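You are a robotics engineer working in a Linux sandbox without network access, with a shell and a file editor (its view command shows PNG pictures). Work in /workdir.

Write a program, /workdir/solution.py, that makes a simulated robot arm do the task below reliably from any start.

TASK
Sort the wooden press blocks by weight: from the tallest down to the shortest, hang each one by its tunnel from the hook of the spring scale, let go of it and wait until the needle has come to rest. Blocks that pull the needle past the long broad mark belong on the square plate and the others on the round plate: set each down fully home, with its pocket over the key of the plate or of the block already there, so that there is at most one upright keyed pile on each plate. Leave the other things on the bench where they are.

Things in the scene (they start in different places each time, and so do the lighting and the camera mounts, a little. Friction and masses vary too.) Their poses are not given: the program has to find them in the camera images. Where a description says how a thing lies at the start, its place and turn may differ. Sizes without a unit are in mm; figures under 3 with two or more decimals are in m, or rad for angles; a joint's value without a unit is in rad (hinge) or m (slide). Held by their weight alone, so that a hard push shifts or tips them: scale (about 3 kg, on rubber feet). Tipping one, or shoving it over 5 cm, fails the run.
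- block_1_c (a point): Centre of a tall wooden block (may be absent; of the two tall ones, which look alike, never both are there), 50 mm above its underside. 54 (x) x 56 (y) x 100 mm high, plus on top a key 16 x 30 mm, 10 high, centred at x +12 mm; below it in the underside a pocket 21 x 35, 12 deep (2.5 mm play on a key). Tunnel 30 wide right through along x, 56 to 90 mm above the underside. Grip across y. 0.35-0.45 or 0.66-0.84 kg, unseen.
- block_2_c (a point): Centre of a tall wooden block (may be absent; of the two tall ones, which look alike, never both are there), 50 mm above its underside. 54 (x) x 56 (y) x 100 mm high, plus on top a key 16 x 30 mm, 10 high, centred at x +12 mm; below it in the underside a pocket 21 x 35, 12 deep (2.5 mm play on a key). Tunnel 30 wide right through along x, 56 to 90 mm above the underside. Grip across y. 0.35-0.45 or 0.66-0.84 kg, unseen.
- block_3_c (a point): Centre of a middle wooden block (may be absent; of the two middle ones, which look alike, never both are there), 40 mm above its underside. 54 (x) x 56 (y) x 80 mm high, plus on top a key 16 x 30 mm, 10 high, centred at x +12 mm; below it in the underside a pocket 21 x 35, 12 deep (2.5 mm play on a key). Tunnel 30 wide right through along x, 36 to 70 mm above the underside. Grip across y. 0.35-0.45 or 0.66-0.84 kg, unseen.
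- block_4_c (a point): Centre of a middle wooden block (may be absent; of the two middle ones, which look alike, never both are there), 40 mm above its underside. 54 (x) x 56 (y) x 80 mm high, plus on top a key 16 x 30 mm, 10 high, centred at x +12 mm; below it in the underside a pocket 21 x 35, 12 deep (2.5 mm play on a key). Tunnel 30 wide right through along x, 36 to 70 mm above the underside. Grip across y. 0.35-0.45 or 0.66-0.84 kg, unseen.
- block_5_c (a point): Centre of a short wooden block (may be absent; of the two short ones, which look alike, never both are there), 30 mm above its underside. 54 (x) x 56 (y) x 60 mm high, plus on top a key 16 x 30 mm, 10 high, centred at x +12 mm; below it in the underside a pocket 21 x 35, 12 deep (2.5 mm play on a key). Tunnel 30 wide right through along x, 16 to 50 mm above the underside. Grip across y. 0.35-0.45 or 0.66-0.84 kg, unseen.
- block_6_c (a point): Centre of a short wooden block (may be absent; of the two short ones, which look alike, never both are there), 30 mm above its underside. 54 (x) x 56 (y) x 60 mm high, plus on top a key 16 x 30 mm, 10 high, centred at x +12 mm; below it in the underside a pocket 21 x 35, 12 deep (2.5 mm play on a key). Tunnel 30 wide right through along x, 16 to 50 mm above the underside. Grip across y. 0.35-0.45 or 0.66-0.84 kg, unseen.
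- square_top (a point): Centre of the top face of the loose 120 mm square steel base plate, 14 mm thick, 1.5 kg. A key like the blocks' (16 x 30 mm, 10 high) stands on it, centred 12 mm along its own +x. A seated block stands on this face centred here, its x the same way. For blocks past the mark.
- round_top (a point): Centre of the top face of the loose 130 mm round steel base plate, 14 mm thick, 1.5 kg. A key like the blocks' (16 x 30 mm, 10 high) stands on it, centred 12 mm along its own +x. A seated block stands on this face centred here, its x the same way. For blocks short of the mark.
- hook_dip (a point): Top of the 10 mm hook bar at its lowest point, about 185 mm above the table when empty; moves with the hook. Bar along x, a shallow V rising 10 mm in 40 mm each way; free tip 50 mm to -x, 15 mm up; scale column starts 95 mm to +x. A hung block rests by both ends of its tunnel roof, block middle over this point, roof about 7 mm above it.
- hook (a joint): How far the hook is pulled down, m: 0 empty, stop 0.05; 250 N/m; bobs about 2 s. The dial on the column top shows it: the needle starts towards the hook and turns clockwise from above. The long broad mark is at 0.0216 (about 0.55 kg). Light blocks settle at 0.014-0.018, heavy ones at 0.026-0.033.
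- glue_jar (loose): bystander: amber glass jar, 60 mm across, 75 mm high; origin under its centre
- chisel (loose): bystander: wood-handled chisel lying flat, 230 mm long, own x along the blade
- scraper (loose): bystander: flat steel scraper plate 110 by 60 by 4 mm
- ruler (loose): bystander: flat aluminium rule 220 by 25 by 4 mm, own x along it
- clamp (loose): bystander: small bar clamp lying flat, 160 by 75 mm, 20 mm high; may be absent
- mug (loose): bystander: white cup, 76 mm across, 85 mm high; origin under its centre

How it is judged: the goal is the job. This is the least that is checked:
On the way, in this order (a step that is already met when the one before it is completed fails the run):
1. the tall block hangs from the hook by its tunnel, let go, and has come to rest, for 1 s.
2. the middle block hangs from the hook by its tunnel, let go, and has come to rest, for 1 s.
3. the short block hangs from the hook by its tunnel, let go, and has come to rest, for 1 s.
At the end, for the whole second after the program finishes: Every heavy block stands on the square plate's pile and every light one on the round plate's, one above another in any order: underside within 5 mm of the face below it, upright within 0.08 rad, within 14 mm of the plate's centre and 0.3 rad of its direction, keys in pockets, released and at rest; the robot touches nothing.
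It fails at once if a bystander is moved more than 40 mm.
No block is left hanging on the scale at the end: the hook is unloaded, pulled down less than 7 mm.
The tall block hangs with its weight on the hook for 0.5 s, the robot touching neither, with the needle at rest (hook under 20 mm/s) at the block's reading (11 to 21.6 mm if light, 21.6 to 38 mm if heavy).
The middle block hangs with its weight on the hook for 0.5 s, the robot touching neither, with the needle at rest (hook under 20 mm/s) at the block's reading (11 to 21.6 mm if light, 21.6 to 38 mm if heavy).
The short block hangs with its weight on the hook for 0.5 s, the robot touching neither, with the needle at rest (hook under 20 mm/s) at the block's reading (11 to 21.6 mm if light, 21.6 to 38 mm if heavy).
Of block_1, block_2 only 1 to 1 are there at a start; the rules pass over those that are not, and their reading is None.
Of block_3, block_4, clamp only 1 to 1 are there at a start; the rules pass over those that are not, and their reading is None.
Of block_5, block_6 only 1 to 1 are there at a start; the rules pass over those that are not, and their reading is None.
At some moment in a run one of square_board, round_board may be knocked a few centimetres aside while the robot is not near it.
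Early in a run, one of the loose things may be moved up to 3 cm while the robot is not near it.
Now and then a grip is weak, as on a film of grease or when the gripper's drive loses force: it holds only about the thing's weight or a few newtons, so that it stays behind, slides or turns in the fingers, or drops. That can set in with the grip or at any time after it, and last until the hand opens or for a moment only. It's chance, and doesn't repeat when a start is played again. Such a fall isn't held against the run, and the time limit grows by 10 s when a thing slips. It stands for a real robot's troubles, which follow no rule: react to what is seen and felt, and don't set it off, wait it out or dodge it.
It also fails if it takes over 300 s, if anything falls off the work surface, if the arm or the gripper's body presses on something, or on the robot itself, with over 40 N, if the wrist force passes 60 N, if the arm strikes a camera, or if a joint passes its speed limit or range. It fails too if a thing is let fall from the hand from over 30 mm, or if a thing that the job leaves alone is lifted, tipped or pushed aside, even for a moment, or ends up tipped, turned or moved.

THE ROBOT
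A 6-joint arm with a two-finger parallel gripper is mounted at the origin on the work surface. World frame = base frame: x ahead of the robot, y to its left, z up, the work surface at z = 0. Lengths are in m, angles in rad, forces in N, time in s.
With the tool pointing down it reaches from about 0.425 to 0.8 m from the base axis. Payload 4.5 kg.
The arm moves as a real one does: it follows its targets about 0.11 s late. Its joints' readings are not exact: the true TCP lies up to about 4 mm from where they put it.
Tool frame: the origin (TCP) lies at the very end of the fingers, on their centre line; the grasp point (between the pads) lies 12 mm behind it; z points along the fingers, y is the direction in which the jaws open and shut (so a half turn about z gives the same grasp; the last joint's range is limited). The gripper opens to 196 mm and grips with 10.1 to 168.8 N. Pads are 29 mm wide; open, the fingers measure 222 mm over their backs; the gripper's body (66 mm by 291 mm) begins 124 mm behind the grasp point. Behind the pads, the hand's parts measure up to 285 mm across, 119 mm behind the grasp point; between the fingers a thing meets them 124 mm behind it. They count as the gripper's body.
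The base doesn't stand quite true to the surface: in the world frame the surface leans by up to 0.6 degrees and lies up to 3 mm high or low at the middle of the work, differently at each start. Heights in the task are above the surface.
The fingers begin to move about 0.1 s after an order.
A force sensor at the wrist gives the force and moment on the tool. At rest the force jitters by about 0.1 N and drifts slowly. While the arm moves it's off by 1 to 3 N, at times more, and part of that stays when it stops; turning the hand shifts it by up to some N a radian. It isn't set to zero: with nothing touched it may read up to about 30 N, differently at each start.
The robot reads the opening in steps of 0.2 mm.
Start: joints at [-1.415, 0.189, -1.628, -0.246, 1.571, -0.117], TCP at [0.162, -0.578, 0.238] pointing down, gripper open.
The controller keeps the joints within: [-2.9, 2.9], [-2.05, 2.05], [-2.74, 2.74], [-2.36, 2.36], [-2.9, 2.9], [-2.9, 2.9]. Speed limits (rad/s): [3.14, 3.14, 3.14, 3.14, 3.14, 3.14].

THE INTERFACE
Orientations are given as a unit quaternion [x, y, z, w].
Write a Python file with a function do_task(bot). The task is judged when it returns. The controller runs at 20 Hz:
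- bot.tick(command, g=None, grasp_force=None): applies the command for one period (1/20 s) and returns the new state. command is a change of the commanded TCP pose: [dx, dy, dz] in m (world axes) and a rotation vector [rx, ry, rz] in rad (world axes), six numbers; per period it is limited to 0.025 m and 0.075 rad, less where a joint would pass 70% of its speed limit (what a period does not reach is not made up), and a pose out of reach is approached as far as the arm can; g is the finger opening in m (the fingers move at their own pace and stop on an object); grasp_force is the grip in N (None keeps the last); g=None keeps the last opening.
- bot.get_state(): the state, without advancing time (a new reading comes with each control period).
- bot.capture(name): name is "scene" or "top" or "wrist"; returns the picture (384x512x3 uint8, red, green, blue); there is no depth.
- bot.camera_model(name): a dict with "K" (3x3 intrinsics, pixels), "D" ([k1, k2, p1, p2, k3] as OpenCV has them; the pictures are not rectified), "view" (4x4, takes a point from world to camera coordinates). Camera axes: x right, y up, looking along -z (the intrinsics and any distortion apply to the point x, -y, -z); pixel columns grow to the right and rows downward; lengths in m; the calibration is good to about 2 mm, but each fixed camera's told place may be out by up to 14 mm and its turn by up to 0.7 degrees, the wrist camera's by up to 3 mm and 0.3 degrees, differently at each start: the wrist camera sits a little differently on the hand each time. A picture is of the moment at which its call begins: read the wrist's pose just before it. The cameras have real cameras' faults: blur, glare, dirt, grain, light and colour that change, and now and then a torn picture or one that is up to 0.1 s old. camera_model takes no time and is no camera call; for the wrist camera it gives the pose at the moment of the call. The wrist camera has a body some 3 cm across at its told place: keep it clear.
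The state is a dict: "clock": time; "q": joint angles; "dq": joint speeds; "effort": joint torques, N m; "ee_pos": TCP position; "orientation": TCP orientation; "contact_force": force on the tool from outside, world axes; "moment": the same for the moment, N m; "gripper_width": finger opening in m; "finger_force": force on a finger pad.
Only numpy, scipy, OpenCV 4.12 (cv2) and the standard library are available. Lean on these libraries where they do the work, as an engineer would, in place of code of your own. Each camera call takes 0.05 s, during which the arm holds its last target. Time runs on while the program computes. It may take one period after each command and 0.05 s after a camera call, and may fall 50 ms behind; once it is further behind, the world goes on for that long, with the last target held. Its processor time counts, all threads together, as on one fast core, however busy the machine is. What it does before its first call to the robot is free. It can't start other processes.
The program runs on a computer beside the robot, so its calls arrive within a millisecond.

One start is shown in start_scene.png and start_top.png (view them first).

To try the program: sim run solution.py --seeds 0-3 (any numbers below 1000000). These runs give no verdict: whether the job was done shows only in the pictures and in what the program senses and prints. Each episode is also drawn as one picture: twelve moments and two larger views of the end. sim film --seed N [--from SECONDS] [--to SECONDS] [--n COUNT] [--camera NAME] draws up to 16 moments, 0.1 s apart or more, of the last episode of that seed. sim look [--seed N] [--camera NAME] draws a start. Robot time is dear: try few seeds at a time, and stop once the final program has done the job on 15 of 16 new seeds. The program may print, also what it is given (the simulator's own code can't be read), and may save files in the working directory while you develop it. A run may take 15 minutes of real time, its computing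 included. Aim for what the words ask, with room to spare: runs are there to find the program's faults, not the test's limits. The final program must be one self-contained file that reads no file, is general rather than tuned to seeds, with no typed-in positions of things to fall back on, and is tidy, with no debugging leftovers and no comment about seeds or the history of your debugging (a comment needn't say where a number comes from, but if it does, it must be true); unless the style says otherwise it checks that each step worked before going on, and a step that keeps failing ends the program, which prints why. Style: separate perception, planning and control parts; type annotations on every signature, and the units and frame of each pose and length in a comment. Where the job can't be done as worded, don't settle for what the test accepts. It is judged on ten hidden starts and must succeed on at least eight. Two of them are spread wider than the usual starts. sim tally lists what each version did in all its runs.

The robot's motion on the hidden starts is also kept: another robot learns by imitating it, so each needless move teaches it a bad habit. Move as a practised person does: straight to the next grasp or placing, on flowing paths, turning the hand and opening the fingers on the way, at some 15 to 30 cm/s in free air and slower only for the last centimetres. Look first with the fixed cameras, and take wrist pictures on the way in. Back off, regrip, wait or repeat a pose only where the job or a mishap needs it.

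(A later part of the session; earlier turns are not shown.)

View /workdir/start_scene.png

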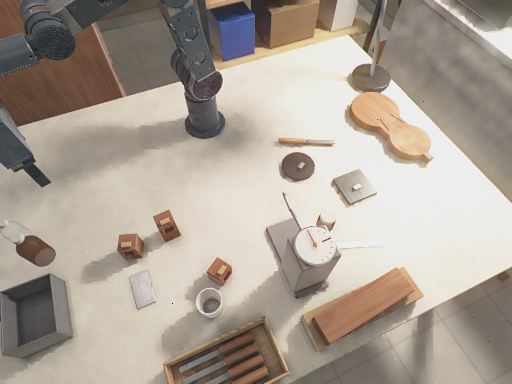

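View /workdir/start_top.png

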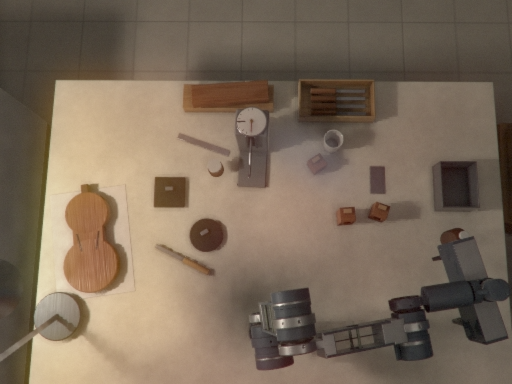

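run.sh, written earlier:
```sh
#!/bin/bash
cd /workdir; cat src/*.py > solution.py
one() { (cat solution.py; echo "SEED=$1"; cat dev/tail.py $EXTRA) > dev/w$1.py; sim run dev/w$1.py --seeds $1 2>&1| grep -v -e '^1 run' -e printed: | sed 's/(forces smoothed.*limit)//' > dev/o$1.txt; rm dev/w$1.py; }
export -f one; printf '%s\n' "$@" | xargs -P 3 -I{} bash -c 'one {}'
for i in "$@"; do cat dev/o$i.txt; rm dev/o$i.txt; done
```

```bash
cd /workdir; cat src/a_geometry.py src/b_match.py
```

```bash
cd /workdir; cat src/c_survey.py; cat dev/run.sh dev/tail.py dev/x_drop.py
```

```bash
cd /workdir; cat src/d_world.py 
```

```bash
cd /workdir; cat src/e_plan.py src/f_control.py
```

```bash
cd /workdir; cat src/g_task.py
```

```text
"""Weigh the press blocks on the spring scale and pile them on the plate that their weight calls for.

Conventions: lengths in m, angles in rad, forces in N, times in s, picture places in px. A Pose is a 4x4 matrix that
takes points from a thing's own frame to the frame named beside it. World frame: the robot's base. Tool frame: origin
at the TCP, z along the fingers, y along the jaws. A thing's own frame has z up and its origin in the middle of its
underside (the scale's: on the bench below the dip of the hook, x towards the column).
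"""
from __future__ import annotations

import itertools
from collections import Counter, deque
from typing import Any, Callable, Iterable, Iterator, NamedTuple, Sequence

import cv2
import numpy as np
from numpy.lib.stride_tricks import sliding_window_view
from scipy import ndimage
from scipy.spatial.transform import Rotation

cv2.setNumThreads(1)

Array = np.ndarray
Pose = np.ndarray
Vector = Sequence[float] | np.ndarray

# ======================================================================================================================
# Geometry and the shapes of things
# ======================================================================================================================

X, Y, Z = np.eye(3)

BLOCK_HEIGHTS = {"tall": 0.100, "middle": 0.080, "short": 0.060}  # m, in weighing order
BLOCK_HALF = (0.027, 0.028)  # m, along the block's own x and y
ROOF_DEPTH = 0.010  # m from a block's top face down to its tunnel roof
KEY_X, KEY_HALF, KEY_HEIGHT = 0.012, (0.008, 0.015), 0.010  # m, in the frame of the key's block or plate
PLATE_HEIGHT = 0.014  # m
RIM_INSET = 0.0003  # m by which a plate's rim shows inside its nominal size
HOOK_HEIGHT = 0.185  # m, top of the empty bar at its dip, scale frame
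HOOK_TIP = -0.055  # m, x of the bar's rounded free end, scale frame
HOOK_SLOPE = 0.245  # rad, of both arms of the bar's V
ROOF_OVER_DIP = 0.007  # m from the dip up to the roof of a hanging block
SPRING_RATE = 250.0  # N/m
MARK_PULL = 0.0216  # m of hook travel at the long broad mark
NEEDLE_RATE = 70.0  # rad of needle per m of hook travel
DIAL_CENTRE = np.array([0.145, 0.0, 0.2315])  # m, scale frame
DIAL_RADIUS = 0.052  # m
GRASP_SETBACK = 0.012  # m from the TCP back to the grasp point
PAD_HALF, FINGER_THICKNESS, FINGER_LENGTH = 0.0145, 0.013, 0.131  # m, along tool x, y and z


class Failure(Exception):
    """A step cannot be done; the message says why."""


def make_pose(position: Vector = (0, 0, 0), turn: Vector = (0, 0, 0)) -> Pose:
    """Pose from a position (m) and a rotation vector (rad), both in the parent frame."""
    pose = np.eye(4)
    pose[:3, :3] = cv2.Rodrigues(np.array(turn, float))[0]
    pose[:3, 3] = position
    return pose


def nudged(pose: Pose, shift: Vector = (0, 0, 0), turn: Vector = (0, 0, 0)) -> Pose:
    """The pose shifted (m) and turned about its own origin (rotation vector, rad), both in its parent's axes."""
    result = make_pose(pose[:3, 3] + shift, turn)
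    result[:3, :3] = result[:3, :3] @ pose[:3, :3]
    return result


def difference(pose: Pose, start: Pose) -> Array:
    """Shift (m) and rotation vector (rad) that nudge start into pose, in the axes of their common frame."""
    return np.r_[pose[:3, 3] - start[:3, 3], Rotation.from_matrix(pose[:3, :3] @ start[:3, :3].T).as_rotvec()]


def between(start: Pose, end: Pose, share: float) -> Pose:
    """The pose that share of the way from start to end, in their common frame."""
    step = difference(end, start) * share
    return nudged(start, step[:3], step[3:])


def squared(pose: Pose) -> Pose:
    """A pose (world frame) with the axis that is within 0.1 rad of the vertical, if one is, made exactly so."""
    column = np.abs(pose[2, :3]).argmax()
    turn = np.cross(pose[:3, column] * np.sign(pose[2, column]), Z)
    return nudged(pose, turn=turn) if np.linalg.norm(turn) < 0.1 else pose


def distance(first: Pose, second: Pose) -> float:
    """Distance (m) between the origins of two poses given in one frame."""
    return float(np.linalg.norm(first[:3, 3] - second[:3, 3]))


def transform(pose: Pose, points: Array) -> Array:
    """Points (m) taken from a pose's own frame to its parent frame."""
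    return points @ pose[:3, :3].T + pose[:3, 3]


def unit(vectors: Array) -> Array:
    """Vectors scaled to length one along the last axis."""
    return vectors / (np.linalg.norm(vectors, axis=-1, keepdims=True) + 1e-12)


class Boxes(NamedTuple):
    """Solid boxes, for lines of sight and for clearance."""
    poses: Array  # (n, 4, 4), box centres in the frame named by the holder
    halves: Array  # (n, 3), half sizes in m

    def placed(self, pose: Pose) -> Boxes:
        """The boxes taken from the pose's own frame to its parent frame."""
        return Boxes(pose @ self.poses, self.halves)


def boxes(*spans: tuple[Vector, Vector]) -> Boxes:
    """Axis-aligned boxes from their lowest and highest corners (m, any one frame)."""
    corners = np.array(spans, float).reshape(-1, 2, 3)
    poses = np.tile(np.eye(4), (len(corners), 1, 1))
    poses[:, :3, 3] = corners.mean(1)
    return Boxes(poses, (corners[:, 1] - corners[:, 0]) / 2)


def joined(groups: Iterable[Boxes]) -> Boxes:
    """All the boxes of groups that share a frame."""
    return Boxes(*(np.concatenate(part) for part in zip(boxes(), *groups)))


def hand_boxes(opening: float) -> Boxes:
    """The two fingers at an opening (m), and as much of the body as blocks the wrist camera's view (tool frame)."""
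    inner, outer = opening / 2, opening / 2 + FINGER_THICKNESS
    return boxes(((-PAD_HALF, inner, -FINGER_LENGTH), (PAD_HALF, outer, 0)),
                 ((-PAD_HALF, -outer, -FINGER_LENGTH), (PAD_HALF, -inner, 0)),
                 ((-0.028, -0.146, -0.235), (0.028, 0.146, -FINGER_LENGTH)))


# How the inner side of an edge looks next to its outer side.
PLAIN, WOODEN, BRIGHT, DARK = range(4)

# One sample of an edge in a thing's own frame: its place (m), its direction, the normals of the faces that meet there,
# the direction to its outer side, the signed radius (m) if it is the flank of a round bar, and its look.
EDGE = np.dtype([("point", float, 3), ("tangent", float, 3), ("faces", float, (2, 3)), ("outward", float, 3),
                 ("radius", float), ("look", int)])


class Shape(NamedTuple):
    """What a thing looks like and the room that it takes, in its own frame."""
    edges: Array  # of EDGE
    solids: Boxes
    height: float  # m from the underside to the top face


def line_edge(start: Vector, end: Vector, faces: tuple[Vector, Vector], look: int, spacing: float,
              radius: float = 0.0) -> Array:
    """Edge samples every spacing (m) from start to end (m, own frame); with a radius (m), of a bar's flank."""
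    start, end = np.array(start, float), np.array(end, float)
    edge = np.zeros(max(2, round(np.linalg.norm(end - start) / spacing) - 1), EDGE)
    edge["point"] = np.linspace(start, end, len(edge) + 2)[1:-1]
    edge["tangent"], edge["faces"], edge["outward"] = unit(end - start), faces, np.sum(faces, 0)
    edge["radius"], edge["look"] = radius, look
    return edge


def ring_edge(centre: Vector, radius: float, face: Array, look: int, spacing: float) -> Array:
    """Samples every spacing (m) of the rim of an upright cylinder's end face (centre and radius in m, own frame)."""
    angles = np.arange(0, 2 * np.pi, spacing / radius)
    radial = np.c_[np.cos(angles), np.sin(angles), np.zeros(len(angles))]
    edge = np.zeros(len(angles), EDGE)
    edge["point"], edge["tangent"], edge["outward"] = centre + radius * radial, np.cross(Z, radial), radial
    edge["faces"][:, 0], edge["faces"][:, 1], edge["look"] = face, radial, look
    return edge


def frame_edges(centre: Vector, first: Array, second: Array, face: Array, look: int, spacing: float) -> Array:
    """Samples every spacing (m) of a rectangle in a face, from its centre and two half sides (m, own frame)."""
    sides = []
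    for out, along in ((first, second), (-first, second), (second, first), (-second, first)):
        sides.append(line_edge(centre + out - along, centre + out + along, (face, face), look, spacing))
        sides[-1]["outward"] = unit(out)
    return np.concatenate(sides)


def box_edges(span: tuple[Vector, Vector], look: int, spacing: float) -> Array:
    """Samples every spacing (m) of the twelve edges of a box, from its lowest and highest corner (m, own frame)."""
    centre, half = np.mean(span, 0), np.subtract(span[1], span[0]) / 2
    edges = []
    for (along, u, v), a, b in itertools.product(((X, Y, Z), (Y, Z, X), (Z, X, Y)), (-1, 1), (-1, 1)):
        middle = centre + (a * u + b * v) * half
        edges.append(line_edge(middle - along * half, middle + along * half, (a * u, b * v), look, spacing))
    return np.concatenate(edges)


def keyed_shape(edges: list[Array], body: Boxes, height: float) -> Shape:
    """A block or plate (own frame) with the key added on its top face, which is height (m) up."""
    top = np.array([KEY_X, 0, height + KEY_HEIGHT])
    key = frame_edges(top, KEY_HALF[0] * X, KEY_HALF[1] * Y, Z, BRIGHT, 0.0025)
    solid = boxes((top - (*KEY_HALF, KEY_HEIGHT), top + (*KEY_HALF, 0)))
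    return Shape(np.concatenate([*edges, key]), joined([body, solid]), height)


def block_shape(height: float) -> Shape:
    """A press block of a height (m)."""
    span = ((-BLOCK_HALF[0], -BLOCK_HALF[1], 0), (*BLOCK_HALF, height))
    mouths = [frame_edges(side * BLOCK_HALF[0] * X + (height - ROOF_DEPTH - 0.017) * Z, 0.015 * Y, 0.017 * Z,
                          side * X, PLAIN, 0.005) for side in (-1, 1)]
    return keyed_shape([box_edges(span, WOODEN, 0.004), *mouths], boxes(span), height)


def square_plate_shape() -> Shape:
    """The 120 mm square plate."""
    half = 0.06 - RIM_INSET
    span = ((-half, -half, 0), (half, half, PLATE_HEIGHT))
    return keyed_shape([box_edges(span, DARK, 0.007)], boxes(span), PLATE_HEIGHT)


def cylinder_boxes(radius: float, height: float) -> Boxes:
    """Four crossed slabs that fill an upright cylinder (m, own frame)."""
    slab = boxes(((-0.95 * radius, -0.36 * radius, 0), (0.95 * radius, 0.36 * radius, height)))
    return joined(slab.placed(make_pose(turn=k * np.pi / 4 * Z)) for k in range(4))


def round_plate_shape() -> Shape:
    """The 130 mm round plate."""
    radius = 0.065 - RIM_INSET
    rims = [ring_edge(PLATE_HEIGHT * Z, radius, Z, DARK, 0.007), ring_edge((0, 0, 0), radius, -Z, DARK, 0.007)]
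    return keyed_shape(rims, cylinder_boxes(0.98 * radius, PLATE_HEIGHT), PLATE_HEIGHT)


def mug_shape() -> Shape:
    """The mug, known by the two sides of its rim."""
    rims = [ring_edge(0.085 * Z, 0.033, Z, DARK, 0.003), ring_edge(0.085 * Z, 0.038, Z, BRIGHT, 0.007)]
    rims[0]["faces"][:, 1] = -Z
    return Shape(np.concatenate(rims), cylinder_boxes(0.038, 0.085), 0.085)


def scale_shape() -> Shape:
    """The spring scale with its hook empty; the last of its solids is the hook."""
    base = ((-0.047, -0.0555, 0.0), (0.215, 0.0555, 0.008))
    column = ((0.095, -0.056, 0.008), (0.193, 0.056, 0.224))
    edges = [box_edges(base, DARK, 0.007), box_edges(column, PLAIN, 0.012),
             ring_edge(DIAL_CENTRE, DIAL_RADIUS, Z, BRIGHT, 0.006)]
    bar = [(x, 0, HOOK_HEIGHT - 0.005 + rise) for x, rise in ((-0.05, 0.013), (0, 0), (0.04, 0.010), (0.09, 0.012))]
    mark = np.array([-np.cos(MARK_PULL * NEEDLE_RATE), np.sin(MARK_PULL * NEEDLE_RATE), 0])
    for side in (-1, 1):
        edges += [line_edge(a, b, (Z, Z), PLAIN, 0.005, side * 0.005) for a, b in itertools.pairwise(bar)]
        edges.append(line_edge(DIAL_CENTRE + 0.023 * mark, DIAL_CENTRE + 0.05 * mark, (Z, Z), PLAIN, 0.004,
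                               side * 0.002))
    dial = (DIAL_CENTRE - (0.036, 0.036, 0.008), DIAL_CENTRE + (0.036, 0.036, 0))
    hook = ((HOOK_TIP, -0.005, HOOK_HEIGHT - 0.010), (0.095, 0.005, HOOK_HEIGHT + 0.015))
    return Shape(np.concatenate(edges), boxes(base, column, dial, hook), DIAL_CENTRE[2])


def dial_shape(spacing: float) -> Shape:
    """The rim of the dial's face, sampled every spacing (m), with the origin on the bench below its centre."""
    return Shape(ring_edge(DIAL_CENTRE[2] * Z, DIAL_RADIUS, Z, BRIGHT, spacing), boxes(), DIAL_CENTRE[2])


def pads_shape(opening: float) -> Shape:
    """The outline of the finger pads (tool frame) against the bench, at an opening (m)."""
    edges = []
    for side in (-1, 1):
        y, faces = side * opening / 2, (-side * Y, -side * Y)
        edges += [line_edge((-0.013, y, 0), (0.013, y, 0), faces, PLAIN, 0.002),
                  line_edge((-0.013, y, 0), (-0.013, y, -0.03), faces, PLAIN, 0.003),
                  line_edge((0.0145, y + side * 0.003, 0), (0.0145, y + side * 0.011, 0), faces, PLAIN, 0.001)]
    return Shape(np.concatenate(edges), boxes(), 0.0)


BLOCKS = {name: block_shape(height) for name, height in BLOCK_HEIGHTS.items()}
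PLATES = {"square": square_plate_shape(), "round": round_plate_shape()}
MUG = mug_shape()
SCALE = scale_shape()
DIAL = dial_shape(0.006)
DIAL_FROM_NEAR = dial_shape(0.001)


# ======================================================================================================================
# Perception: matching shapes to pictures
# ======================================================================================================================

# How far a fit may stray from its guess: x, y, z (m) and turns about them (rad), one standard deviation each.
STANDING = np.array([0.05, 0.05, 0.012, 0.008, 0.008, 0.5])  # world axes, for the wrist camera
FLAT = np.array([0.05, 0.05, 0.001, 0.002, 0.002, 0.5])  # world axes, where the height is taken as known
STEADY = np.array([0.05, 0.05, 0.001, 0.002, 0.002, 0.08])  # world axes, for the scale
ROUND = np.array([0.05, 0.05, 0.002, 0.002, 0.002, 0.001])  # world axes, for a thing whose turn does not show
LOOSE = np.array([0.02, 0.02, 0.01, 0.1, 0.1, 0.4])  # world axes, for a block that has been let go or has fallen
HANGING = np.array([0.02, 0.02, 0.02, 0.15, 0.15, 0.1])  # world axes
GRIPPED = np.array([0.02, 0.004, 0.02, 0.02, 0.03, 0.02])  # tool axes
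SEEN = 0.42  # least match score that counts as a sighting of a thing near where it was expected
CLEARLY_SEEN = 0.6  # the same for a thing that could be anywhere


class View(NamedTuple):
    """A picture and the camera that took it. Poses in and out of a view are in the frame of its camera pose."""
    image: Array  # float32 RGB
    matrix: Array  # 3x3 intrinsics, px
    distortion: Array
    camera: Pose  # OpenCV camera axes, in the world frame or the tool frame

    def project(self, points: Array) -> Array:
        """Picture places (px) of points (m, the view's frame); much faster than cv2.projectPoints."""
        local = (points - self.camera[:3, 3]) @ self.camera[:3, :3]
        x, y = np.moveaxis(np.clip(local[..., :2] / np.maximum(local[..., 2:], 0.01), -1.1, 1.1), -1, 0)
        k1, k2, p1, p2, k3 = self.distortion
        r2 = x * x + y * y
        gain = 1 + r2 * (k1 + r2 * (k2 + r2 * k3)) + 2 * (p1 * y + p2 * x)
        return np.stack([x * gain + p2 * r2, y * gain + p1 * r2], -1) * self.matrix.diagonal()[:2] + self.matrix[:2, 2]

    def unproject(self, pixel: Array, height: float) -> Array:
        """The point (m, the view's frame) at z = height (m) that is seen at a pixel."""
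        ideal = cv2.undistortPoints(np.array(pixel, float).reshape(1, 1, 2), self.matrix, self.distortion)
        ray = self.camera[:3, :3] @ np.r_[ideal.ravel(), 1]
        return self.camera[:3, 3] + ray * (height - self.camera[2, 3]) / ray[2]

    def sample(self, pixels: Array) -> Array:
        """Colours at a two-dimensional array of picture places (px)."""
        return cv2.remap(self.image, pixels.astype(np.float32), None, cv2.INTER_CUBIC, borderMode=cv2.BORDER_REPLICATE)


class Outline(NamedTuple):
    """The edge samples of a shape that a view should show."""
    points: Array  # m, the view's frame
    pixels: Array  # px
    normals: Array  # unit, in the picture, towards the outer side
    looks: Array
    weights: Array  # 0 to 1, less for a foreshortened edge or face
    expected: float  # the weight that a full score takes; more than there is if much of the shape is hidden


class Match(NamedTuple):
    """A shape fitted to one view."""
    pose: Pose  # the view's frame
    covariance: Array  # 6x6, of shift (m) and turn (rad) in the axes of the view's frame
    score: float  # 0 to 1, about the share of the outline that lies on edges in the picture
    evidence: float = 0.0  # grows with the length of outline that is found and falls with what is missed


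def hidden(points: Array, eye: Array, solids: Boxes, margin: float) -> Array:
    """Which points are hidden from the eye by solids grown by a margin (all in m, in one frame)."""
    axes = solids.poses[:, :3, :3]
    start = (eye - solids.poses[:, None, :3, 3]) @ axes
    step = 1 / ((points - eye) @ axes + 1e-12)
    middle, half = -start * step, (solids.halves[:, None] + margin) * np.abs(step)
    enter, leave = (middle - half).max(-1), (middle + half).min(-1)
    return ((enter < leave) & (enter < 1) & (leave > 0)).any(0)


def outline(view: View, shape: Shape, pose: Pose, screens: Boxes) -> Outline:
    """What a view shows of a shape at a pose behind screens (both in the view's frame)."""
    eye = (view.camera[:3, 3] - pose[:3, 3]) @ pose[:3, :3]
    sight = unit(eye - shape.edges["point"])
    slant = np.einsum("nfk,nk->nf", shape.edges["faces"], sight)
    facing = slant > 0.06
    front = facing.any(1) & ((shape.edges["radius"] != 0) | ~hidden(shape.edges["point"], eye, shape.solids, -0.0005))
    edges, crease = shape.edges[front], facing[front].all(1)
    sideways = np.cross(edges["tangent"], sight[front])
    local = edges["point"] + edges["radius"][:, None] * unit(sideways)
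    weights = np.minimum(1.5 * np.linalg.norm(sideways, axis=1), 1) * np.minimum(slant[front].max(1) / 0.15, 1) ** 2
    points = transform(pose, np.stack([local, local + 0.001 * edges["tangent"], local + 0.001 * edges["outward"]]))
    pixels, along, outside = view.project(points)
    normals = unit((along - pixels)[:, ::-1] * (1, -1))
    normals *= np.where(((outside - pixels) * normals).sum(1, keepdims=True) < 0, -1, 1)
    looks = np.where(crease & (edges["look"] != BRIGHT), PLAIN, edges["look"])
    keep = ((pixels > 3) & (pixels < np.array(view.image.shape[1::-1]) - 4)).all(1)
    keep &= ~hidden(points[0], view.camera[:3, 3], screens, 0.002)
    expected = max(weights[keep].sum(), min(0.7 * weights.sum(), 70))
    return Outline(points[0, keep], pixels[keep], normals[keep], looks[keep], weights[keep], expected)


def edge_field(view: View, corner: Array, size: Array) -> Array:
    """Edge directions in a window (px) of a view, as six channels: colour edges, towards wood, towards light."""
    window = np.mgrid[:size[1], :size[0]][::-1].transpose(1, 2, 0) + corner
    patch = cv2.remap(view.image, window.astype(np.float32), None, cv2.INTER_NEAREST, borderMode=cv2.BORDER_REPLICATE)
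    patch = cv2.GaussianBlur(np.log(patch + 15), (0, 0), 0.7)
    gx, gy = (np.array(cv2.split(cv2.Sobel(patch, -1, *order, scale=1 / 8))) for order in ((1, 0), (0, 1)))
    xx, yy, xy = (gx * gx).mean(0), (gy * gy).mean(0), (gx * gy).mean(0)
    channels = [(xx - yy) / (xx + yy + 0.03 ** 2), 2 * xy / (xx + yy + 0.03 ** 2)]
    for u, v in ((gx[0] - gx[2], gy[0] - gy[2]), (gx.mean(0), gy.mean(0))):
        length = np.sqrt(u * u + v * v + 0.05 ** 2)
        channels += [u / length, v / length]
    return cv2.merge(channels)


def search(view: View, shape: Shape, guesses: Sequence[Pose], reach: float, screens: Boxes) -> list[tuple[float, Pose]]:
    """Slide each of some neighbouring guesses (the view's frame) up to reach (m) in x and y to where it fits best.

    Returns rough scores and poses, the best first.
    """
    outlines = [(guess, outline(view, shape, guess, screens)) for guess in guesses]
    outlines = [(guess, seen) for guess, seen in outlines if seen.weights.sum() > 0.5 * seen.expected]
    if not outlines:
        return []
    depth = np.linalg.norm(outlines[0][1].points.mean(0) - view.camera[:3, 3])
    radius = int(np.ceil(reach * view.matrix[0, 0] / depth))
    stride = 1 if radius < 26 else 2 if radius < 60 else 3
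    pixels = np.concatenate([seen.pixels for _, seen in outlines]).round().astype(int)
    corner = pixels.min(0)
    field = edge_field(view, corner - radius, pixels.max(0) - corner + 2 * radius + 1)
    windows = sliding_window_view(field, (2 * radius + 1, 2 * radius + 1, 6))[:, :, 0, ::stride, ::stride]
    found, expected = [], max(seen.expected for _, seen in outlines)
    for guess, seen in outlines:
        u, v = seen.normals.T
        looks = seen.looks[:, None]
        weights = np.c_[np.c_[u * u - v * v, 2 * u * v] * np.where(looks == PLAIN, 1.0, 0.5),
                        -seen.normals * (looks == WOODEN),
                        seen.normals * (0.5 * (looks == DARK) - 0.8 * (looks == BRIGHT))] * seen.weights[:, None]
        columns, rows = (seen.pixels.round().astype(int) - corner).T
        patches = windows[rows, columns]
        scores = (patches.reshape(len(rows), -1, 6) @ weights[:, :, None].astype(np.float32)).sum(0) / expected
        shift = np.array(np.unravel_index(scores.argmax(), patches.shape[1:3]))[::-1] * stride - radius
        middle = seen.points.mean(0)
        moved = view.unproject(view.project(middle) + shift, middle[2])
        found.append((float(scores.max()), nudged(guess, moved - middle)))
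    return sorted(found, key=lambda item: -item[0])


def nearest_edges(view: View, seen: Outline, reach: float) -> tuple[Array, Array]:
    """Offset (px, outwards) and strength (0 to 1) of the picture's edge within about reach (px) of each sample."""
    steps = np.arange(-reach - 1.5, reach + 1.6, 0.5)
    across = seen.pixels[:, None] + steps[:, None] * seen.normals[:, None]
    along = seen.normals[:, None, ::-1] * (1, -1)
    profile = (view.sample(across - along) + view.sample(across) + view.sample(across + along)) / 3
    slope = (profile[:, 3:] - profile[:, :-3]) / (profile.mean((1, 2), keepdims=True) + 20)
    strength = np.sqrt((slope ** 2).mean(2))
    wrong_way = (seen.looks == BRIGHT)[:, None] & (slope.sum(2) > 0)
    strength *= np.where(wrong_way, 0.2, 1.0)
    offsets = steps[1:-4] + 0.75
    before, here, after = strength[:, :-2], strength[:, 1:-1], strength[:, 2:]
    merit = np.sqrt(here) * ((here >= before) & (here > after)) * np.exp(-0.5 * (offsets / reach) ** 2)
    best = (np.arange(len(merit)), merit.argmax(1))
    fraction = 0.5 * (after[best] - before[best]) / (2 * here[best] - before[best] - after[best] + 1e-9)
    sureness = (merit[best] > 0) * here[best] ** 2 / (here[best] ** 2 + 0.05 ** 2)
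    return offsets[best[1]] + 0.5 * np.clip(fraction, -1, 1), sureness


def refine(view: View, shape: Shape, guess: Pose, freedom: Array, screens: Boxes) -> Match:
    """Fit a shape to the edges near a guess (the view's frame) by robust Gauss-Newton steps.

    A seventh unknown takes up the bloom that makes a thing look smaller against a bright bench.
    """
    prior = np.diag(1 / np.r_[freedom, 0.25] ** 2)
    pose, bloom = guess, 0.0
    for reach in (2.5, 1.5, 1.5):
        seen = outline(view, shape, pose, screens)
        if len(seen.points) < 20:
            return Match(guess, np.diag(freedom ** 2), 0.0)
        offsets, sureness = nearest_edges(view, seen, reach)
        slides = ((view.project(seen.points + 1e-4 * np.eye(3)[:, None]) - seen.pixels) * seen.normals).sum(2).T / 1e-4
        spread = np.select([seen.looks == PLAIN, seen.looks == BRIGHT], [0.0, 0.5], -1.0)
        jacobian = np.c_[slides, np.cross(seen.points - pose[:3, 3], slides), spread]
        strayed = np.r_[difference(pose, guess), 0.0]
        step = np.r_[np.zeros(6), bloom]
        for width in (reach, 0.6 * reach, 0.4 * reach):
            weights = sureness / (1 + ((offsets - jacobian @ step) / width) ** 2)
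            information = jacobian.T * weights @ jacobian + prior
            step = np.linalg.solve(information, jacobian.T @ (weights * offsets) - prior @ strayed)
        pose, bloom = nudged(pose, step[:3], step[3:6]), step[6]
    found = float(seen.weights @ (sureness * np.exp(-0.5 * ((offsets - jacobian @ step) / 0.6) ** 2)))
    return Match(pose, np.linalg.inv(information)[:6, :6], found / seen.expected, found - 0.35 * seen.weights.sum())


def locate(view: View, shape: Shape, guesses: Sequence[Pose], reach: float, freedom: Array, screens: Boxes) -> Match:
    """The best fit of a shape within reach (m) of any of the guesses (the view's frame)."""
    rough = search(view, shape, guesses, reach, screens)
    if not rough:
        return Match(guesses[0], np.diag(freedom ** 2), 0.0)
    slid = distance(rough[0][1], guesses[0])
    if slid > 0.015:  # the shape looks different from there
        rough = search(view, shape, [rough[0][1]], 0.4 * slid, screens) or rough
    return refine(view, shape, rough[0][1], freedom, screens)


def turned(pose: Pose, angles: Iterable[float]) -> list[Pose]:
    """The pose (world frame) turned on the spot about the vertical by each angle (rad)."""
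    return [nudged(pose, turn=angle * Z) for angle in angles]


def full_turn(count: int) -> Array:
    """Count evenly spaced angles (rad)."""
    return np.arange(count) * 2 * np.pi / count
```

```text
# ======================================================================================================================
# Perception: the survey with the fixed cameras
# ======================================================================================================================

def in_work_area(points: Array, far: float) -> Array:
    """Which points (m, world frame) lie ahead of the robot, clear of its base and within far (m) of its axis."""
    radius = np.linalg.norm(points[..., :2], axis=-1)
    return (radius > 0.3) & (radius < far) & (points[..., 0] > 0.15)


def bench_grid(spacing: float, height: float) -> Array:
    """A level grid of points (m, world frame) over the bench, with a spacing and at a height (m)."""
    x, y = np.meshgrid(np.arange(0.1, 1.0, spacing), np.arange(-0.84, 0.85, spacing), indexing="ij")
    return np.stack([x, y, np.full_like(x, height)], -1)


def distinct(poses: Iterable[Pose], gap: float) -> list[Pose]:
    """The poses (one frame) that lie more than gap (m) from all those kept before them."""
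    kept: list[Pose] = []
    for pose in poses:
        if all(distance(pose, other) > gap for other in kept):
            kept.append(pose)
    return kept


def sweep(view: View, shape: Shape, angles: Vector, screens: Boxes) -> list[Pose]:
    """The two likeliest poses (world frame) of a shape standing anywhere in the work area, tried at angles (rad)."""
    sparse = shape._replace(edges=shape.edges[::2])
    cells = bench_grid(0.14, 0.0)
    found = [item for cell in cells[in_work_area(cells, 0.92)]
             for item in search(view, sparse, turned(make_pose(cell), angles), 0.075, screens)[:1]]
    return distinct((pose for _, pose in sorted(found, key=lambda item: -item[0])[:6]), 0.04)[:2]


def consensus(matches: Sequence[Match]) -> Match:
    """One match (world frame) from those of the two cameras that see a thing best, trusting the clearer more."""
    best, other = sorted(matches, key=lambda match: -match.score)[:2]
    if other.score < SEEN or np.linalg.norm(difference(best.pose, other.pose)[3:]) > 0.3:
        return best._replace(score=0.7 * best.score + 0.3 * min(other.score, SEEN))
    pose = between(best.pose, other.pose, other.score ** 2 / (best.score ** 2 + other.score ** 2))
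    return Match(pose, best.covariance, 0.7 * best.score + 0.3 * other.score)


def find_scale(views: Sequence[View]) -> list[Match]:
    """The scale (world frame) as each fixed camera sees it."""
    from_dial = make_pose(-DIAL_CENTRE[0] * X)
    fits = [locate(view, SCALE, [pose @ from_dial for pose in turned(dial, np.arange(-1.5, 1.55, 0.1))],
                   0.006, FLAT, boxes()) for view in views for dial in sweep(view, DIAL, [0], boxes())]
    best = max(fits, key=lambda fit: fit.score)
    if best.score < SEEN:
        raise Failure("the scale is not to be seen")
    return [locate(view, SCALE, turned(best.pose, (-0.04, 0, 0.04)), 0.06, FLAT, boxes()) for view in views]


def find_plate(views: Sequence[View], shape: Shape, angles: Vector, screens: Boxes) -> Match:
    """A plate among screens (world frame); angles (rad) are the turns at which its rim looks different."""
    fits = []
    for place in distinct((pose for view in views for pose in sweep(view, shape, angles, boxes())), 0.015):
        rough = [item for view in views
                 for item in search(view, shape, turned(place, full_turn(24)), 0.012, screens)[:1]]
        guess = max(rough, key=lambda item: item[0], default=(0.0, place))[1]
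        fits.append(consensus([locate(view, shape, [guess], 0.012, FLAT, screens) for view in views]))
    return max(fits, key=lambda fit: fit.score)


def find_mug(views: Sequence[View], blocks: Sequence[Pose], screens: Boxes) -> Match | None:
    """The mug, if it stands beside one of the blocks, where the fingers could meet it (world frame)."""
    places = [pose @ make_pose(0.1 * X) for block in blocks for pose in turned(block, full_turn(7))]
    rough = [item for view in views for place in places for item in search(view, MUG, [place], 0.045, screens)
             if min(distance(item[1], block) for block in blocks) > 0.06]
    fits = [consensus([locate(view, MUG, [pose], 0.012, FLAT, screens) for view in views])
            for _, pose in sorted(rough, key=lambda item: -item[0])[:4]]
    return max((fit for fit in fits if fit.score > SEEN), key=lambda fit: fit.score, default=None)


def plan_view(view: View, grid: Array) -> Array:
    """The log colours that a view shows at the points of a level grid (m, world frame)."""
    return np.log(np.maximum(view.sample(view.project(grid)), 0) + 15)


def bare_radius(view: View, grid: Array) -> Array:
    """How far (m) each point of a grid on the bench (m, world frame) is from the nearest edge that a view shows."""
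    slopes = [ndimage.gaussian_gradient_magnitude(layer, 1.3) for layer in cv2.split(plan_view(view, grid))]
    return ndimage.distance_transform_edt(np.max(slopes, 0) < 0.035, grid[1, 0, 0] - grid[0, 0, 0])


def wooden_spots(view: View) -> list[Pose]:
    """Places on the bench (world frame) where a view shows a block-sized patch of wood colour, the clearest first."""
    grid = bench_grid(0.004, 0.05)
    plan = plan_view(view, grid)
    wood = cv2.GaussianBlur(plan[..., 0] - plan[..., 1:].mean(2), (0, 0), 4)
    contrast = wood - cv2.blur(wood, (45, 45))
    peaks = (contrast == ndimage.maximum_filter(contrast, 13)) & (contrast > 0.06) & in_work_area(grid, 0.85)
    return [make_pose(point * (1, 1, 0)) for point in grid[peaks][np.argsort(-contrast[peaks])]]


def find_blocks(views: Sequence[View], screens: Boxes) -> list[dict[str, Match]]:
    """The upright blocks (world frame), the clearest first, each fitted as a tall, a middle and a short one."""
    rough = [item for view in views for spot in wooden_spots(view)[:10]
             for item in search(view, BLOCKS["middle"], turned(spot, full_turn(20)), 0.022, screens)[:1]]
    found = []
    for guess in distinct((pose for score, pose in sorted(rough, key=lambda item: -item[0]) if score > 0.5), 0.05)[:4]:
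        found.append({name: consensus([locate(view, shape, turned(guess, (-0.15, 0, 0.15)), 0.018, FLAT, screens)
                                       for view in views]) for name, shape in BLOCKS.items()})
    return sorted(found, key=lambda fits: -max(fit.score for fit in fits.values()))


def name_blocks(scores: Sequence[dict[str, float]]) -> dict[str, int]:
    """Which candidate is which block, from each one's score under each name. Only the middle block may be absent."""
    choices = [dict(zip(names, picks)) for names in (tuple(BLOCKS), ("tall", "short"))
               for picks in itertools.permutations(range(len(scores)), len(names))]
    if not choices:
        raise Failure("fewer than two blocks are to be seen")
    return max(choices, key=lambda choice: sum(scores[pick][name] - CLEARLY_SEEN for name, pick in choice.items()))


def find_dial(view: View, scale: Pose) -> Match:
    """The dial of a scale that stands at about a pose (world frame); its origin is on the bench below its centre."""
    return locate(view, DIAL, [squared(scale) @ make_pose(DIAL_CENTRE[0] * X)], 0.03, ROUND, boxes())


def read_needle(view: View, scale: Pose) -> float | None:
    """The hook travel (m) that the needle shows on a scale (world frame), or None if no needle stands out."""
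    dial = find_dial(view, scale)
    angles, radii = np.arange(-0.6, 3.6, 0.02)[:, None], np.arange(0.012, 0.04, 0.002)
    points = np.stack([-radii * np.cos(angles), radii * np.sin(angles), 0 * angles * radii], -1)
    colours = view.sample(view.project(transform(dial.pose, points + (DIAL_CENTRE[2] + 0.002) * Z)))
    darkness = 1 - colours[..., 1:].mean(2) / np.median(colours[..., 1:])
    off_mark = (radii < 0.019) | (np.abs(angles - MARK_PULL * NEEDLE_RATE) * radii > 0.0055)
    profile = (darkness * off_mark).sum(1) / np.maximum(off_mark.sum(1), 8)
    ridge = ndimage.gaussian_filter1d(profile, 2) - ndimage.median_filter(profile, 45)
    if dial.score < SEEN or ridge.max() < 0.05:
        return None
    return float(angles[ridge.argmax(), 0] / NEEDLE_RATE)


#!/bin/bash
cd /workdir; cat src/*.py > solution.py
one() { (cat solution.py; echo "SEED=$1"; cat dev/tail.py $EXTRA) > dev/w$1.py; sim run dev/w$1.py --seeds $1 2>&1| grep -v -e '^1 run' -e printed: | sed 's/(forces smoothed.*limit)//' > dev/o$1.txt; rm dev/w$1.py; }
export -f one; printf '%s\n' "$@" | xargs -P 3 -I{} bash -c 'one {}'
for i in "$@"; do cat dev/o$i.txt; rm dev/o$i.txt; done

# ---- development wrapper: records pictures, states and sightings
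import pickle, time, traceback
np.set_printoptions(precision=2, suppress=True, linewidth=170)
_real = do_task
class _Rec:
    def __init__(s, b): s.b=b; s.ticks=[]; s.shots=[]; s.ev=[]
    def get_state(s): return s.b.get_state()
    def camera_model(s,n): return s.b.camera_model(n)
    def capture(s,n):
        st=s.b.get_state(); m=s.b.camera_model(n); im=s.b.capture(n); s.shots.append((n,st,m,im)); return im
    def tick(s,c,g=None,f=None):
        st=s.b.tick(c,g,f); s.ticks.append((np.array(c),g,st)); return st
def do_task(bot):
    r=_Rec(bot); _tr=Thing.track
    names={id(v):k for k,v in {**BLOCKS,**PLATES,'scale':SCALE,'mug':MUG,'dial':DIAL_FROM_NEAR}.items()}
    def track(self,view,vel,*a,**k):
        old=self.sightings[0] if self.sightings else None; t=time.process_time(); guess=self.pose
        o=_tr(self,view,vel,*a,**k)
        new=self.sightings[0] if self.sightings and self.sightings[0] is not old else None
        r.ev.append(dict(shot=len(r.shots)-1,name=names[id(self.shape)],held=self.freedom is GRIPPED,cam=view.camera,vel=vel,pose=self.pose,guess=guess,m=tuple(new.match) if new else None,ok=self.confirmed,dt=time.process_time()-t,screens=tuple(a[-1])))
        return o
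    Thing.track=track
    try: _real(r)
    except Exception: print(traceback.format_exc()[-900:])
    finally:
        T=r.ticks;w=[round(T[i][2]['clock'],1) for i in range(10,len(T)) if all(t[1]<.05 for t in T[i-9:i+1]) and T[i][2]['finger_force']<33]
        if w: print('  WEAK',w[0],w[-1],len(w))
        ims=[x[3] for x in r.shots]
        for k in range(0,len(ims),20): np.save('/workdir/data/r_%s_%d.npy'%(SEED,k//20),np.array(ims[k:k+20]))
        pickle.dump((r.ticks,[x[:3] for x in r.shots],r.ev),open('/workdir/data/r_%s.pkl'%SEED,'wb'))
def _wrap(cls,name,after):
    f=getattr(cls,name)
    def g(self,*a,**k):
        pre=(self.bench.scale.pose.copy(),self.arm.state['clock']) if cls is Job else None
        o=f(self,*a,**k); after(self,o,pre,*a); return o
    setattr(cls,name,g)
_wrap(Arm,'touch',lambda s,o,pre,goal: print('  touch %.1f'%s.state['clock'],o,(difference(s.pose,goal.pose)[:3]-.009*Z)*1e3,'F',s.force(1)-s.forces[0]))
_wrap(Job,'read_scale',lambda s,o,pre: print('  read %.1f+%.1f'%(pre[1],s.arm.state['clock']-pre[1]),'dz %.1f'%((s.bench.scale.pose-pre[0])[2,3]*1e3),'tilt',s.block.pose[:2,2]*1e3))
_wrap(Job,'plan_grip',lambda s,o,pre,t: (abs(o.hand[2,2])<.99 or o.opening<.08 or o.width<.055) and print('  grip %.1f'%pre[1],o.hand[:3,2],o.hand[:3,3]*1e3,o.width,round(o.opening,3)))
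_wrap(Job,'park',lambda s,o,pre: print('  parked %.1f'%pre[1],s.block.pose[:3,3]))
_wrap(Job,'find_block',lambda s,o,pre: print('  found %.1f'%s.arm.state['clock'],s.hanging,s.block.pose[:3,3]*1e3,s.block.pose[2,:3]))
_wrap(Job,'confirm',lambda s,o,pre,t: s.arm.state['clock']>pre[1] and print('  stopped to confirm %.1f'%pre[1],o))
_wrap(Bench,'rename_blocks',lambda s,o,pre: o and print('  RENAMED'))
# development only: lets the block go once in mid-carry to exercise the recovery
import random
_rng=random.Random(SEED);_which=_rng.choice([1,1,2,2,3,4]);_delay=_rng.uniform(.9,2.0) if _which%2 else _rng.uniform(1.3,3.2);_st=dict(n=0,t=None,g=1)
_tick=_Rec.tick
def _t(s,c,g=None,f=None):
    now=s.b.get_state()['clock']
    if g<.05<=_st['g']:
        _st['n']+=1
        if _st['n']==_which: _st['t']=now+.4+_delay;print('  DROP at %.1f'%_st['t'],_which)
    _st['g']=g
    if _st['t'] and 0<=now-_st['t']<.4 and g<.05:
        st=_tick(s,c,.057,f);return st
    return _tick(s,c,g,f)
_Rec.tick=_t
```

```text
# ======================================================================================================================
# Perception: keeping track of the bench
# ======================================================================================================================

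EXPOSURE_LAG = 0.007  # s by which a wrist picture usually trails the pose read before it
PLANAR = [0, 1, 2, 5]  # where x, y, z and yaw stand in a difference of poses


class Sighting(NamedTuple):
    """One wrist-camera measurement of a thing."""
    match: Match  # world frame, or tool frame for a held block
    eye: Array  # m, where the camera was, same frame
    trust: float  # a picture taken on the move may be stale, and counts for less


def agree(first: Sighting, second: Sighting) -> bool:
    """Whether two sightings show a thing at one pose, allowing for the arm's error between the two viewpoints."""
    drift = 0.008 * np.linalg.norm(first.eye - second.eye)
    covariance = (first.match.covariance + second.match.covariance)[np.ix_(PLANAR, PLANAR)] + drift ** 2 * np.eye(4)
    error = difference(first.match.pose, second.match.pose)
    return bool(error[PLANAR] @ np.linalg.solve(covariance, error[PLANAR]) < 12 and np.abs(error[3:5]).max() < 0.2)


class Thing:
    """A thing and the running estimate of its pose (world frame, or tool frame for a held block)."""

    def __init__(self, shape: Shape, pose: Pose, freedom: Array = STANDING) -> None:
        self.shape = shape
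        self.height_scores: dict[str, float] = {}  # for a block: how well it has matched under each name
        self.sightings: deque[Sighting] = deque(maxlen=8)
        self.reset(pose, freedom)

    def reset(self, pose: Pose, freedom: Array = STANDING) -> None:
        """Start afresh from a pose (the thing's frame of reference) that no wrist picture has confirmed."""
        self.pose = self.anchor = pose
        self.freedom = freedom
        self.sightings.clear()
        self.confirmed = False  # whether the latest picture of it and at least one more bear the pose out

    def solids(self) -> Boxes:
        """The room that the thing takes, in the frame of its pose."""
        return self.shape.solids.placed(self.pose)

    def likely_poses(self) -> list[Pose]:
        """Guesses (the frame of its pose) for a thing that has hardly moved."""
        if self.freedom is GRIPPED:
            return [self.pose, self.anchor]
        return [self.pose if self.freedom is HANGING else squared(self.pose)]

    def other_turns(self) -> list[Pose]:
        """Guesses (the frame of its pose) for a thing that has turned: about the jaws, the hook or the vertical."""
        steps = np.arange(-3, 4)
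        if self.freedom is GRIPPED:
            return [make_pose(turn=0.08 * k * Y) @ self.anchor for k in steps]
        if self.freedom is HANGING:
            top = self.shape.height * Z
            return [self.anchor @ make_pose(top, 0.12 * k * X) @ make_pose(-top) for k in steps]
        return turned(squared(self.pose), [0] if self.freedom is ROUND else 0.3 * self.freedom[5] * steps)

    def tell_sides(self, view: View, screens: Boxes) -> None:
        """Settle which of a block's four sides is which, from its key and tunnel in a view (world frame)."""
        fits = [locate(view, self.shape, [self.pose @ make_pose(turn=angle * Z)], 0.008, self.freedom, screens)
                for angle in full_turn(4)]
        best = max(fits, key=lambda fit: fit.evidence)
        if best.evidence > fits[0].evidence + 3:
            self.reset(best.pose, self.freedom)

    def add(self, sighting: Sighting) -> None:
        """Set the pose to the weighted mean of the largest group of recent sightings that agree."""
        self.sightings.appendleft(sighting)
        groups = [[age for age, other in enumerate(self.sightings) if agree(first, other)]
                  for first in itertools.islice(self.sightings, 3)]
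        group = max(groups, key=lambda ages: sum(self.sightings[age].trust * 0.7 ** age for age in ages))
        start = self.sightings[group[0]].match.pose
        information, pull = np.zeros((6, 6)), np.zeros(6)
        for other in (self.sightings[age] for age in group):
            drift = 0.008 * np.linalg.norm(other.eye - sighting.eye)
            weight = np.linalg.inv(other.match.covariance + drift ** 2 * np.eye(6))
            information += weight
            pull += weight @ difference(other.match.pose, start)
        self.pose = nudged(start, *np.split(np.linalg.solve(information, pull), 2))
        self.confirmed = group[0] == 0 and len(group) > 1

    def track(self, view: View, velocity: Array, reach: float, screens: Boxes) -> Match | None:
        """Look for the thing within reach (m) of its pose in a wrist view taken at a velocity (m/s, same frame)."""
        seen = outline(view, self.shape, self.pose, screens)
        self.confirmed &= bool(seen.weights.sum() < 0.8 * seen.expected)  # a thing out of sight is not in doubt
        match = locate(view, self.shape, self.likely_poses(), 0.008, self.freedom, screens)
        if match.score < 0.78 * max((other.match.score for other in self.sightings), default=0.9):
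            wider = locate(view, self.shape, self.other_turns(), reach, self.freedom, screens)
            match = wider if wider.evidence > match.evidence + 6 else match
        if match.score < (SEEN if self.shape is SCALE else 0.47):
            return None
        noise = np.diag(np.r_[3 * [0.0005], 3 * [0.004]] ** 2) * (9 if self.shape is SCALE else 1)  # its edges are round
        noise[:3, :3] += np.outer(velocity, velocity) * EXPOSURE_LAG ** 2
        self.add(Sighting(match._replace(covariance=match.covariance + noise), view.camera[:3, 3],
                          2.0 if np.linalg.norm(velocity) < 0.01 else 1.0))
        return match


class Eyes:
    """The three cameras, with their told places corrected."""

    def __init__(self, bot: Any) -> None:
        self.bot = bot
        self.shifts = {name: np.zeros(3) for name in ("scene", "top")}  # m, world frame
        self.wrist_shift = np.zeros(3)  # m, tool frame

    def told(self, name: str, shots: int = 1) -> View:
        """A view (world frame) from a camera's told place; the median of three shots is free of tears."""
        model = self.bot.camera_model(name)
        images = [np.asarray(self.bot.capture(name)) for _ in range(shots)]
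        image = images[0] if shots == 1 else np.median(images, 0)
        camera = np.linalg.inv(model["view"]) @ np.diag([1.0, -1.0, -1.0, 1.0])
        return View(image.astype(np.float32), np.asarray(model["K"]), np.asarray(model["D"]), camera)

    def corrected(self, name: str, view: View) -> View:
        """A fixed camera's view (world frame) from its corrected place."""
        return view._replace(camera=nudged(view.camera, self.shifts[name]))

    def fixed(self, name: str, shots: int = 1) -> View:
        """A view (world frame) from a fixed camera."""
        return self.corrected(name, self.told(name, shots))

    def wrist(self) -> tuple[View, Pose]:
        """A wrist view in the tool frame, and the hand's pose (world frame) at that moment."""
        hand = hand_pose(self.bot.get_state())
        view = self.told("wrist")
        return view._replace(camera=nudged(np.linalg.inv(hand) @ view.camera, self.wrist_shift)), hand

    def calibrate_wrist(self) -> None:
        """Correct the wrist camera's place from where it sees the finger pads."""
        pads = pads_shape(self.bot.get_state()["gripper_width"])
        freedom = np.array([0.01, 0.01, 0.01, 0.001, 0.001, 0.01])
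        fits = [locate(self.wrist()[0], pads, [np.eye(4)], 0.008, freedom, boxes()) for _ in range(3)]
        offsets = [fit.pose[:3, 3] for fit in fits if fit.score > CLEARLY_SEEN]
        if offsets:
            self.wrist_shift = -np.median(offsets, 0) * (1, 1, 0)


def hand_pose(state: dict[str, Any]) -> Pose:
    """The TCP's pose (world frame) in a robot state."""
    return make_pose(state["ee_pos"], Rotation.from_quat(state["orientation"]).as_rotvec())


def at_rest(samples: Array, tolerance: float) -> bool:
    """Whether a run of measurements (m, one row each) stays within a tolerance (m), bar one bad picture."""
    if len(samples) < 5:
        return False
    strays = (np.abs(samples - np.median(samples, 0)) > tolerance).any(1)
    return bool(strays.sum() <= 1 and not strays[0])


def resting_poses(shape: Shape, centre: Array, angles: Vector) -> list[list[Pose]]:
    """For each way in which a block can lie, its poses at angles (rad) over a point (m) of the bench (world frame)."""
    lean = np.arctan2(KEY_HEIGHT, BLOCK_HALF[0] + KEY_X - KEY_HALF[0])  # upside down, on its key and one edge
    ways = [(0 * X, shape.height / 2), (np.pi / 2 * X, BLOCK_HALF[1]), (-np.pi / 2 * X, BLOCK_HALF[1]),
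            (np.pi / 2 * Y, BLOCK_HALF[0]), (-np.pi / 2 * Y, BLOCK_HALF[0]),
            ((np.pi + lean) * Y, shape.height / 2 * np.cos(lean) + BLOCK_HALF[0] * np.sin(lean))]
    return [[pose @ make_pose(-shape.height / 2 * Z) for pose in turned(make_pose(centre + rise * Z, turn), angles)]
            for turn, rise in ways]


class Bench:
    """What is known of the things on the bench (world frame)."""

    def __init__(self, eyes: Eyes) -> None:
        """Survey the bench with the fixed cameras."""
        self.eyes = eyes
        told = {name: eyes.told(name, 3) for name in eyes.shifts}
        matches = find_scale(list(told.values()))
        self.scale = Thing(SCALE, consensus(matches).pose, STEADY)
        eyes.shifts = {name: (self.scale.pose - match.pose)[:3, 3] for name, match in zip(told, matches)}
        self.first_views = views = [eyes.corrected(name, view) for name, view in told.items()]
        self.plates: dict[str, Thing] = {}
        for name, angles in (("square", full_turn(24)[:6]), ("round", [0])):
            match = find_plate(views, PLATES[name], angles, self.scale.solids())
            if match.score < SEEN:
                raise Failure(f"the {name} plate is not to be seen")
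            self.plates[name] = Thing(PLATES[name], match.pose)
        self.piles: dict[str, list[Thing]] = {name: [plate] for name, plate in self.plates.items()}
        candidates = find_blocks(views, self.scale.solids())
        scores = [{name: fit.score for name, fit in fits.items()} for fits in candidates]
        picks = name_blocks(scores)
        self.blocks = {name: Thing(BLOCKS[name], candidates[pick][name].pose) for name, pick in picks.items()}
        for name, pick in picks.items():
            self.blocks[name].height_scores = scores[pick]
        self.bystanders: list[Thing] = []
        mug = find_mug(views, [block.pose for block in self.blocks.values()], self.solids())
        if mug:
            self.bystanders.append(Thing(MUG, mug.pose, ROUND))

    def things(self) -> list[Thing]:
        """Everything that is kept track of."""
        return [self.scale, *self.plates.values(), *self.blocks.values(), *self.bystanders]

    def solids(self, *without: Thing | None) -> Boxes:
        """The room (world frame) taken by all but some things."""
        return joined(thing.solids() for thing in self.things() if thing not in without)

    def align_cameras(self, view: View) -> None:
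        """Shift the fixed cameras so that a view (world frame) shows the dial where the wrist camera found it."""
        dial = find_dial(view, self.scale.pose)
        if dial.score > CLEARLY_SEEN:
            error = transform(self.scale.pose, DIAL_CENTRE) - transform(dial.pose, DIAL_CENTRE[2] * Z)
            self.eyes.shifts = {name: shift + error for name, shift in self.eyes.shifts.items()}

    def waiting(self) -> dict[str, Thing]:
        """The blocks that are on no pile yet, the tallest first."""
        return {name: block for name, block in self.blocks.items()
                if not any(block in pile for pile in self.piles.values())}

    def exposed(self) -> list[Thing]:
        """The things that have nothing standing on them."""
        return [self.scale, *(pile[-1] for pile in self.piles.values()), *self.waiting().values(), *self.bystanders]

    def restack(self, seen: Thing) -> None:
        """If a thing that was just seen is part of a pile, move the rest of the pile in line with it."""
        for pile in (pile for pile in self.piles.values() if seen in pile):
            levels = np.cumsum([0.0] + [thing.shape.height for thing in pile])
            for thing, level in zip(pile, levels - levels[pile.index(seen)]):
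                if thing is not seen:
                    thing.reset(nudged(squared(seen.pose), level * Z))

    def search_reach(self, thing: Thing) -> float:
        """How far (m) from its pose to look for a thing, without taking one block for another."""
        if thing.freedom is LOOSE or thing.freedom is HANGING:
            return 0.025
        if thing is self.scale or thing in self.bystanders:
            return 0.05
        rivals = [block for block in self.blocks.values() if block is not thing and block in self.exposed()]
        apart = [distance(block.pose, thing.pose) for block in rivals if thing in self.blocks.values()]
        return float(np.clip(0.55 * min(apart, default=1.0), 0.045, 0.09))

    def recheck(self, thing: Thing, view: View, reach: float, hand: Boxes) -> None:
        """Follow a thing if a view past the hand (world frame) clearly shows it moved by up to reach (m)."""
        screens = joined([hand, self.solids(thing)])
        there = locate(view, thing.shape, [thing.pose], 0.012, FLAT, screens)
        if there.score > CLEARLY_SEEN:
            return
        match = locate(view, thing.shape, thing.other_turns(), reach, FLAT, screens)
        if match.score > max(there.score + 0.1, SEEN if thing is self.scale else 0.68):
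            thing.reset(match.pose, thing.freedom)
            self.restack(thing)

    def judge_height(self, block: Thing, view: View, screens: Boxes) -> None:
        """Add to a block's height scores what a wrist view (world frame) says, given that it stands on the bench."""
        foot = nudged(squared(block.pose), -block.pose[2, 3] * Z)
        scores = {name: locate(view, shape, [foot], 0.02, FLAT * (1, 1, 3, 1, 1, 1), screens).score
                  for name, shape in BLOCKS.items()}
        if max(scores.values()) > CLEARLY_SEEN:
            for name, score in scores.items():
                block.height_scores[name] += 0.5 * (score - np.mean(list(scores.values())))

    def rename_blocks(self) -> bool:
        """Share out the waiting blocks' names by their height scores; whether that changed any."""
        waiting = self.waiting()
        order = max(itertools.permutations(waiting.values()),
                    key=lambda blocks: sum(block.height_scores[name] for name, block in zip(waiting, blocks)))
        for name, block in zip(waiting, order):
            if block is not waiting[name]:
                self.blocks[name], block.shape = block, BLOCKS[name]
                block.reset(nudged(block.pose, -block.pose[2, 3] * Z))
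        return list(order) != list(waiting.values())

    def ground(self, point: Array, without: Thing) -> Array:
        """The place (m, world frame) on the bench, or on a thing, straight below a point."""
        surfaces = [(self.scale.pose @ make_pose((0.085, 0, 0.01)), (0.13, 0.055))]
        for pile in self.piles.values():
            surfaces += [(thing.pose @ make_pose(thing.shape.height * Z), BLOCK_HALF if level else (0.06, 0.06))
                         for level, thing in enumerate(pile) if thing is not without]
        heights = [top[2, 3] for top, half in surfaces
                   if (np.abs(transform(np.linalg.inv(top), point)[:2]) < half).all() and top[2, 3] < point[2]]
        return np.r_[point[:2], max(heights, default=self.scale.pose[2, 3])]

    def bare_spots(self) -> Array:
        """Points (m, world frame) on bench that was bare in both pictures of the survey, and is in a new one."""
        grid = bench_grid(0.005, self.scale.pose[2, 3])
        before = np.min([bare_radius(view, grid) for view in self.first_views], 0)
        now = np.max([bare_radius(self.eyes.fixed(name), grid) for name in self.eyes.shifts], 0)
        bare = (before > 0.06) & (now > 0.07) & in_work_area(grid, 0.7)
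        return grid[::4, ::4][bare[::4, ::4]]

    def find_fallen(self, block: Thing, views: Sequence[View], hand: Boxes) -> Match | None:
        """A dropped block, however it lies, in views partly screened by the hand (world frame)."""
        screens = joined([hand, self.solids(block)])
        others = [other.pose for other in self.blocks.values() if other is not block]
        spots = [spot for view in views for spot in wooden_spots(view)[:10] if distance(spot, block.pose) < 0.4
                 and all(np.linalg.norm((spot - other)[:2, 3]) > 0.045 for other in others)]
        rough = []
        for spot in sorted(distinct(spots, 0.025), key=lambda spot: distance(spot, block.pose))[:3]:
            ground = self.ground(spot[:3, 3] + 0.03 * Z, block)
            for view, guesses in itertools.product(views, resting_poses(block.shape, ground, full_turn(20))):
                rough += search(view, block.shape, guesses, 0.03, screens)[:1]
        fits = [consensus([locate(view, block.shape, [pose], 0.012, LOOSE, screens) for view in views])
                for _, pose in sorted(rough, key=lambda item: -item[0])[:10]]
        return max((fit for fit in fits if fit.score > 0.5), key=lambda fit: fit.score, default=None)
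```

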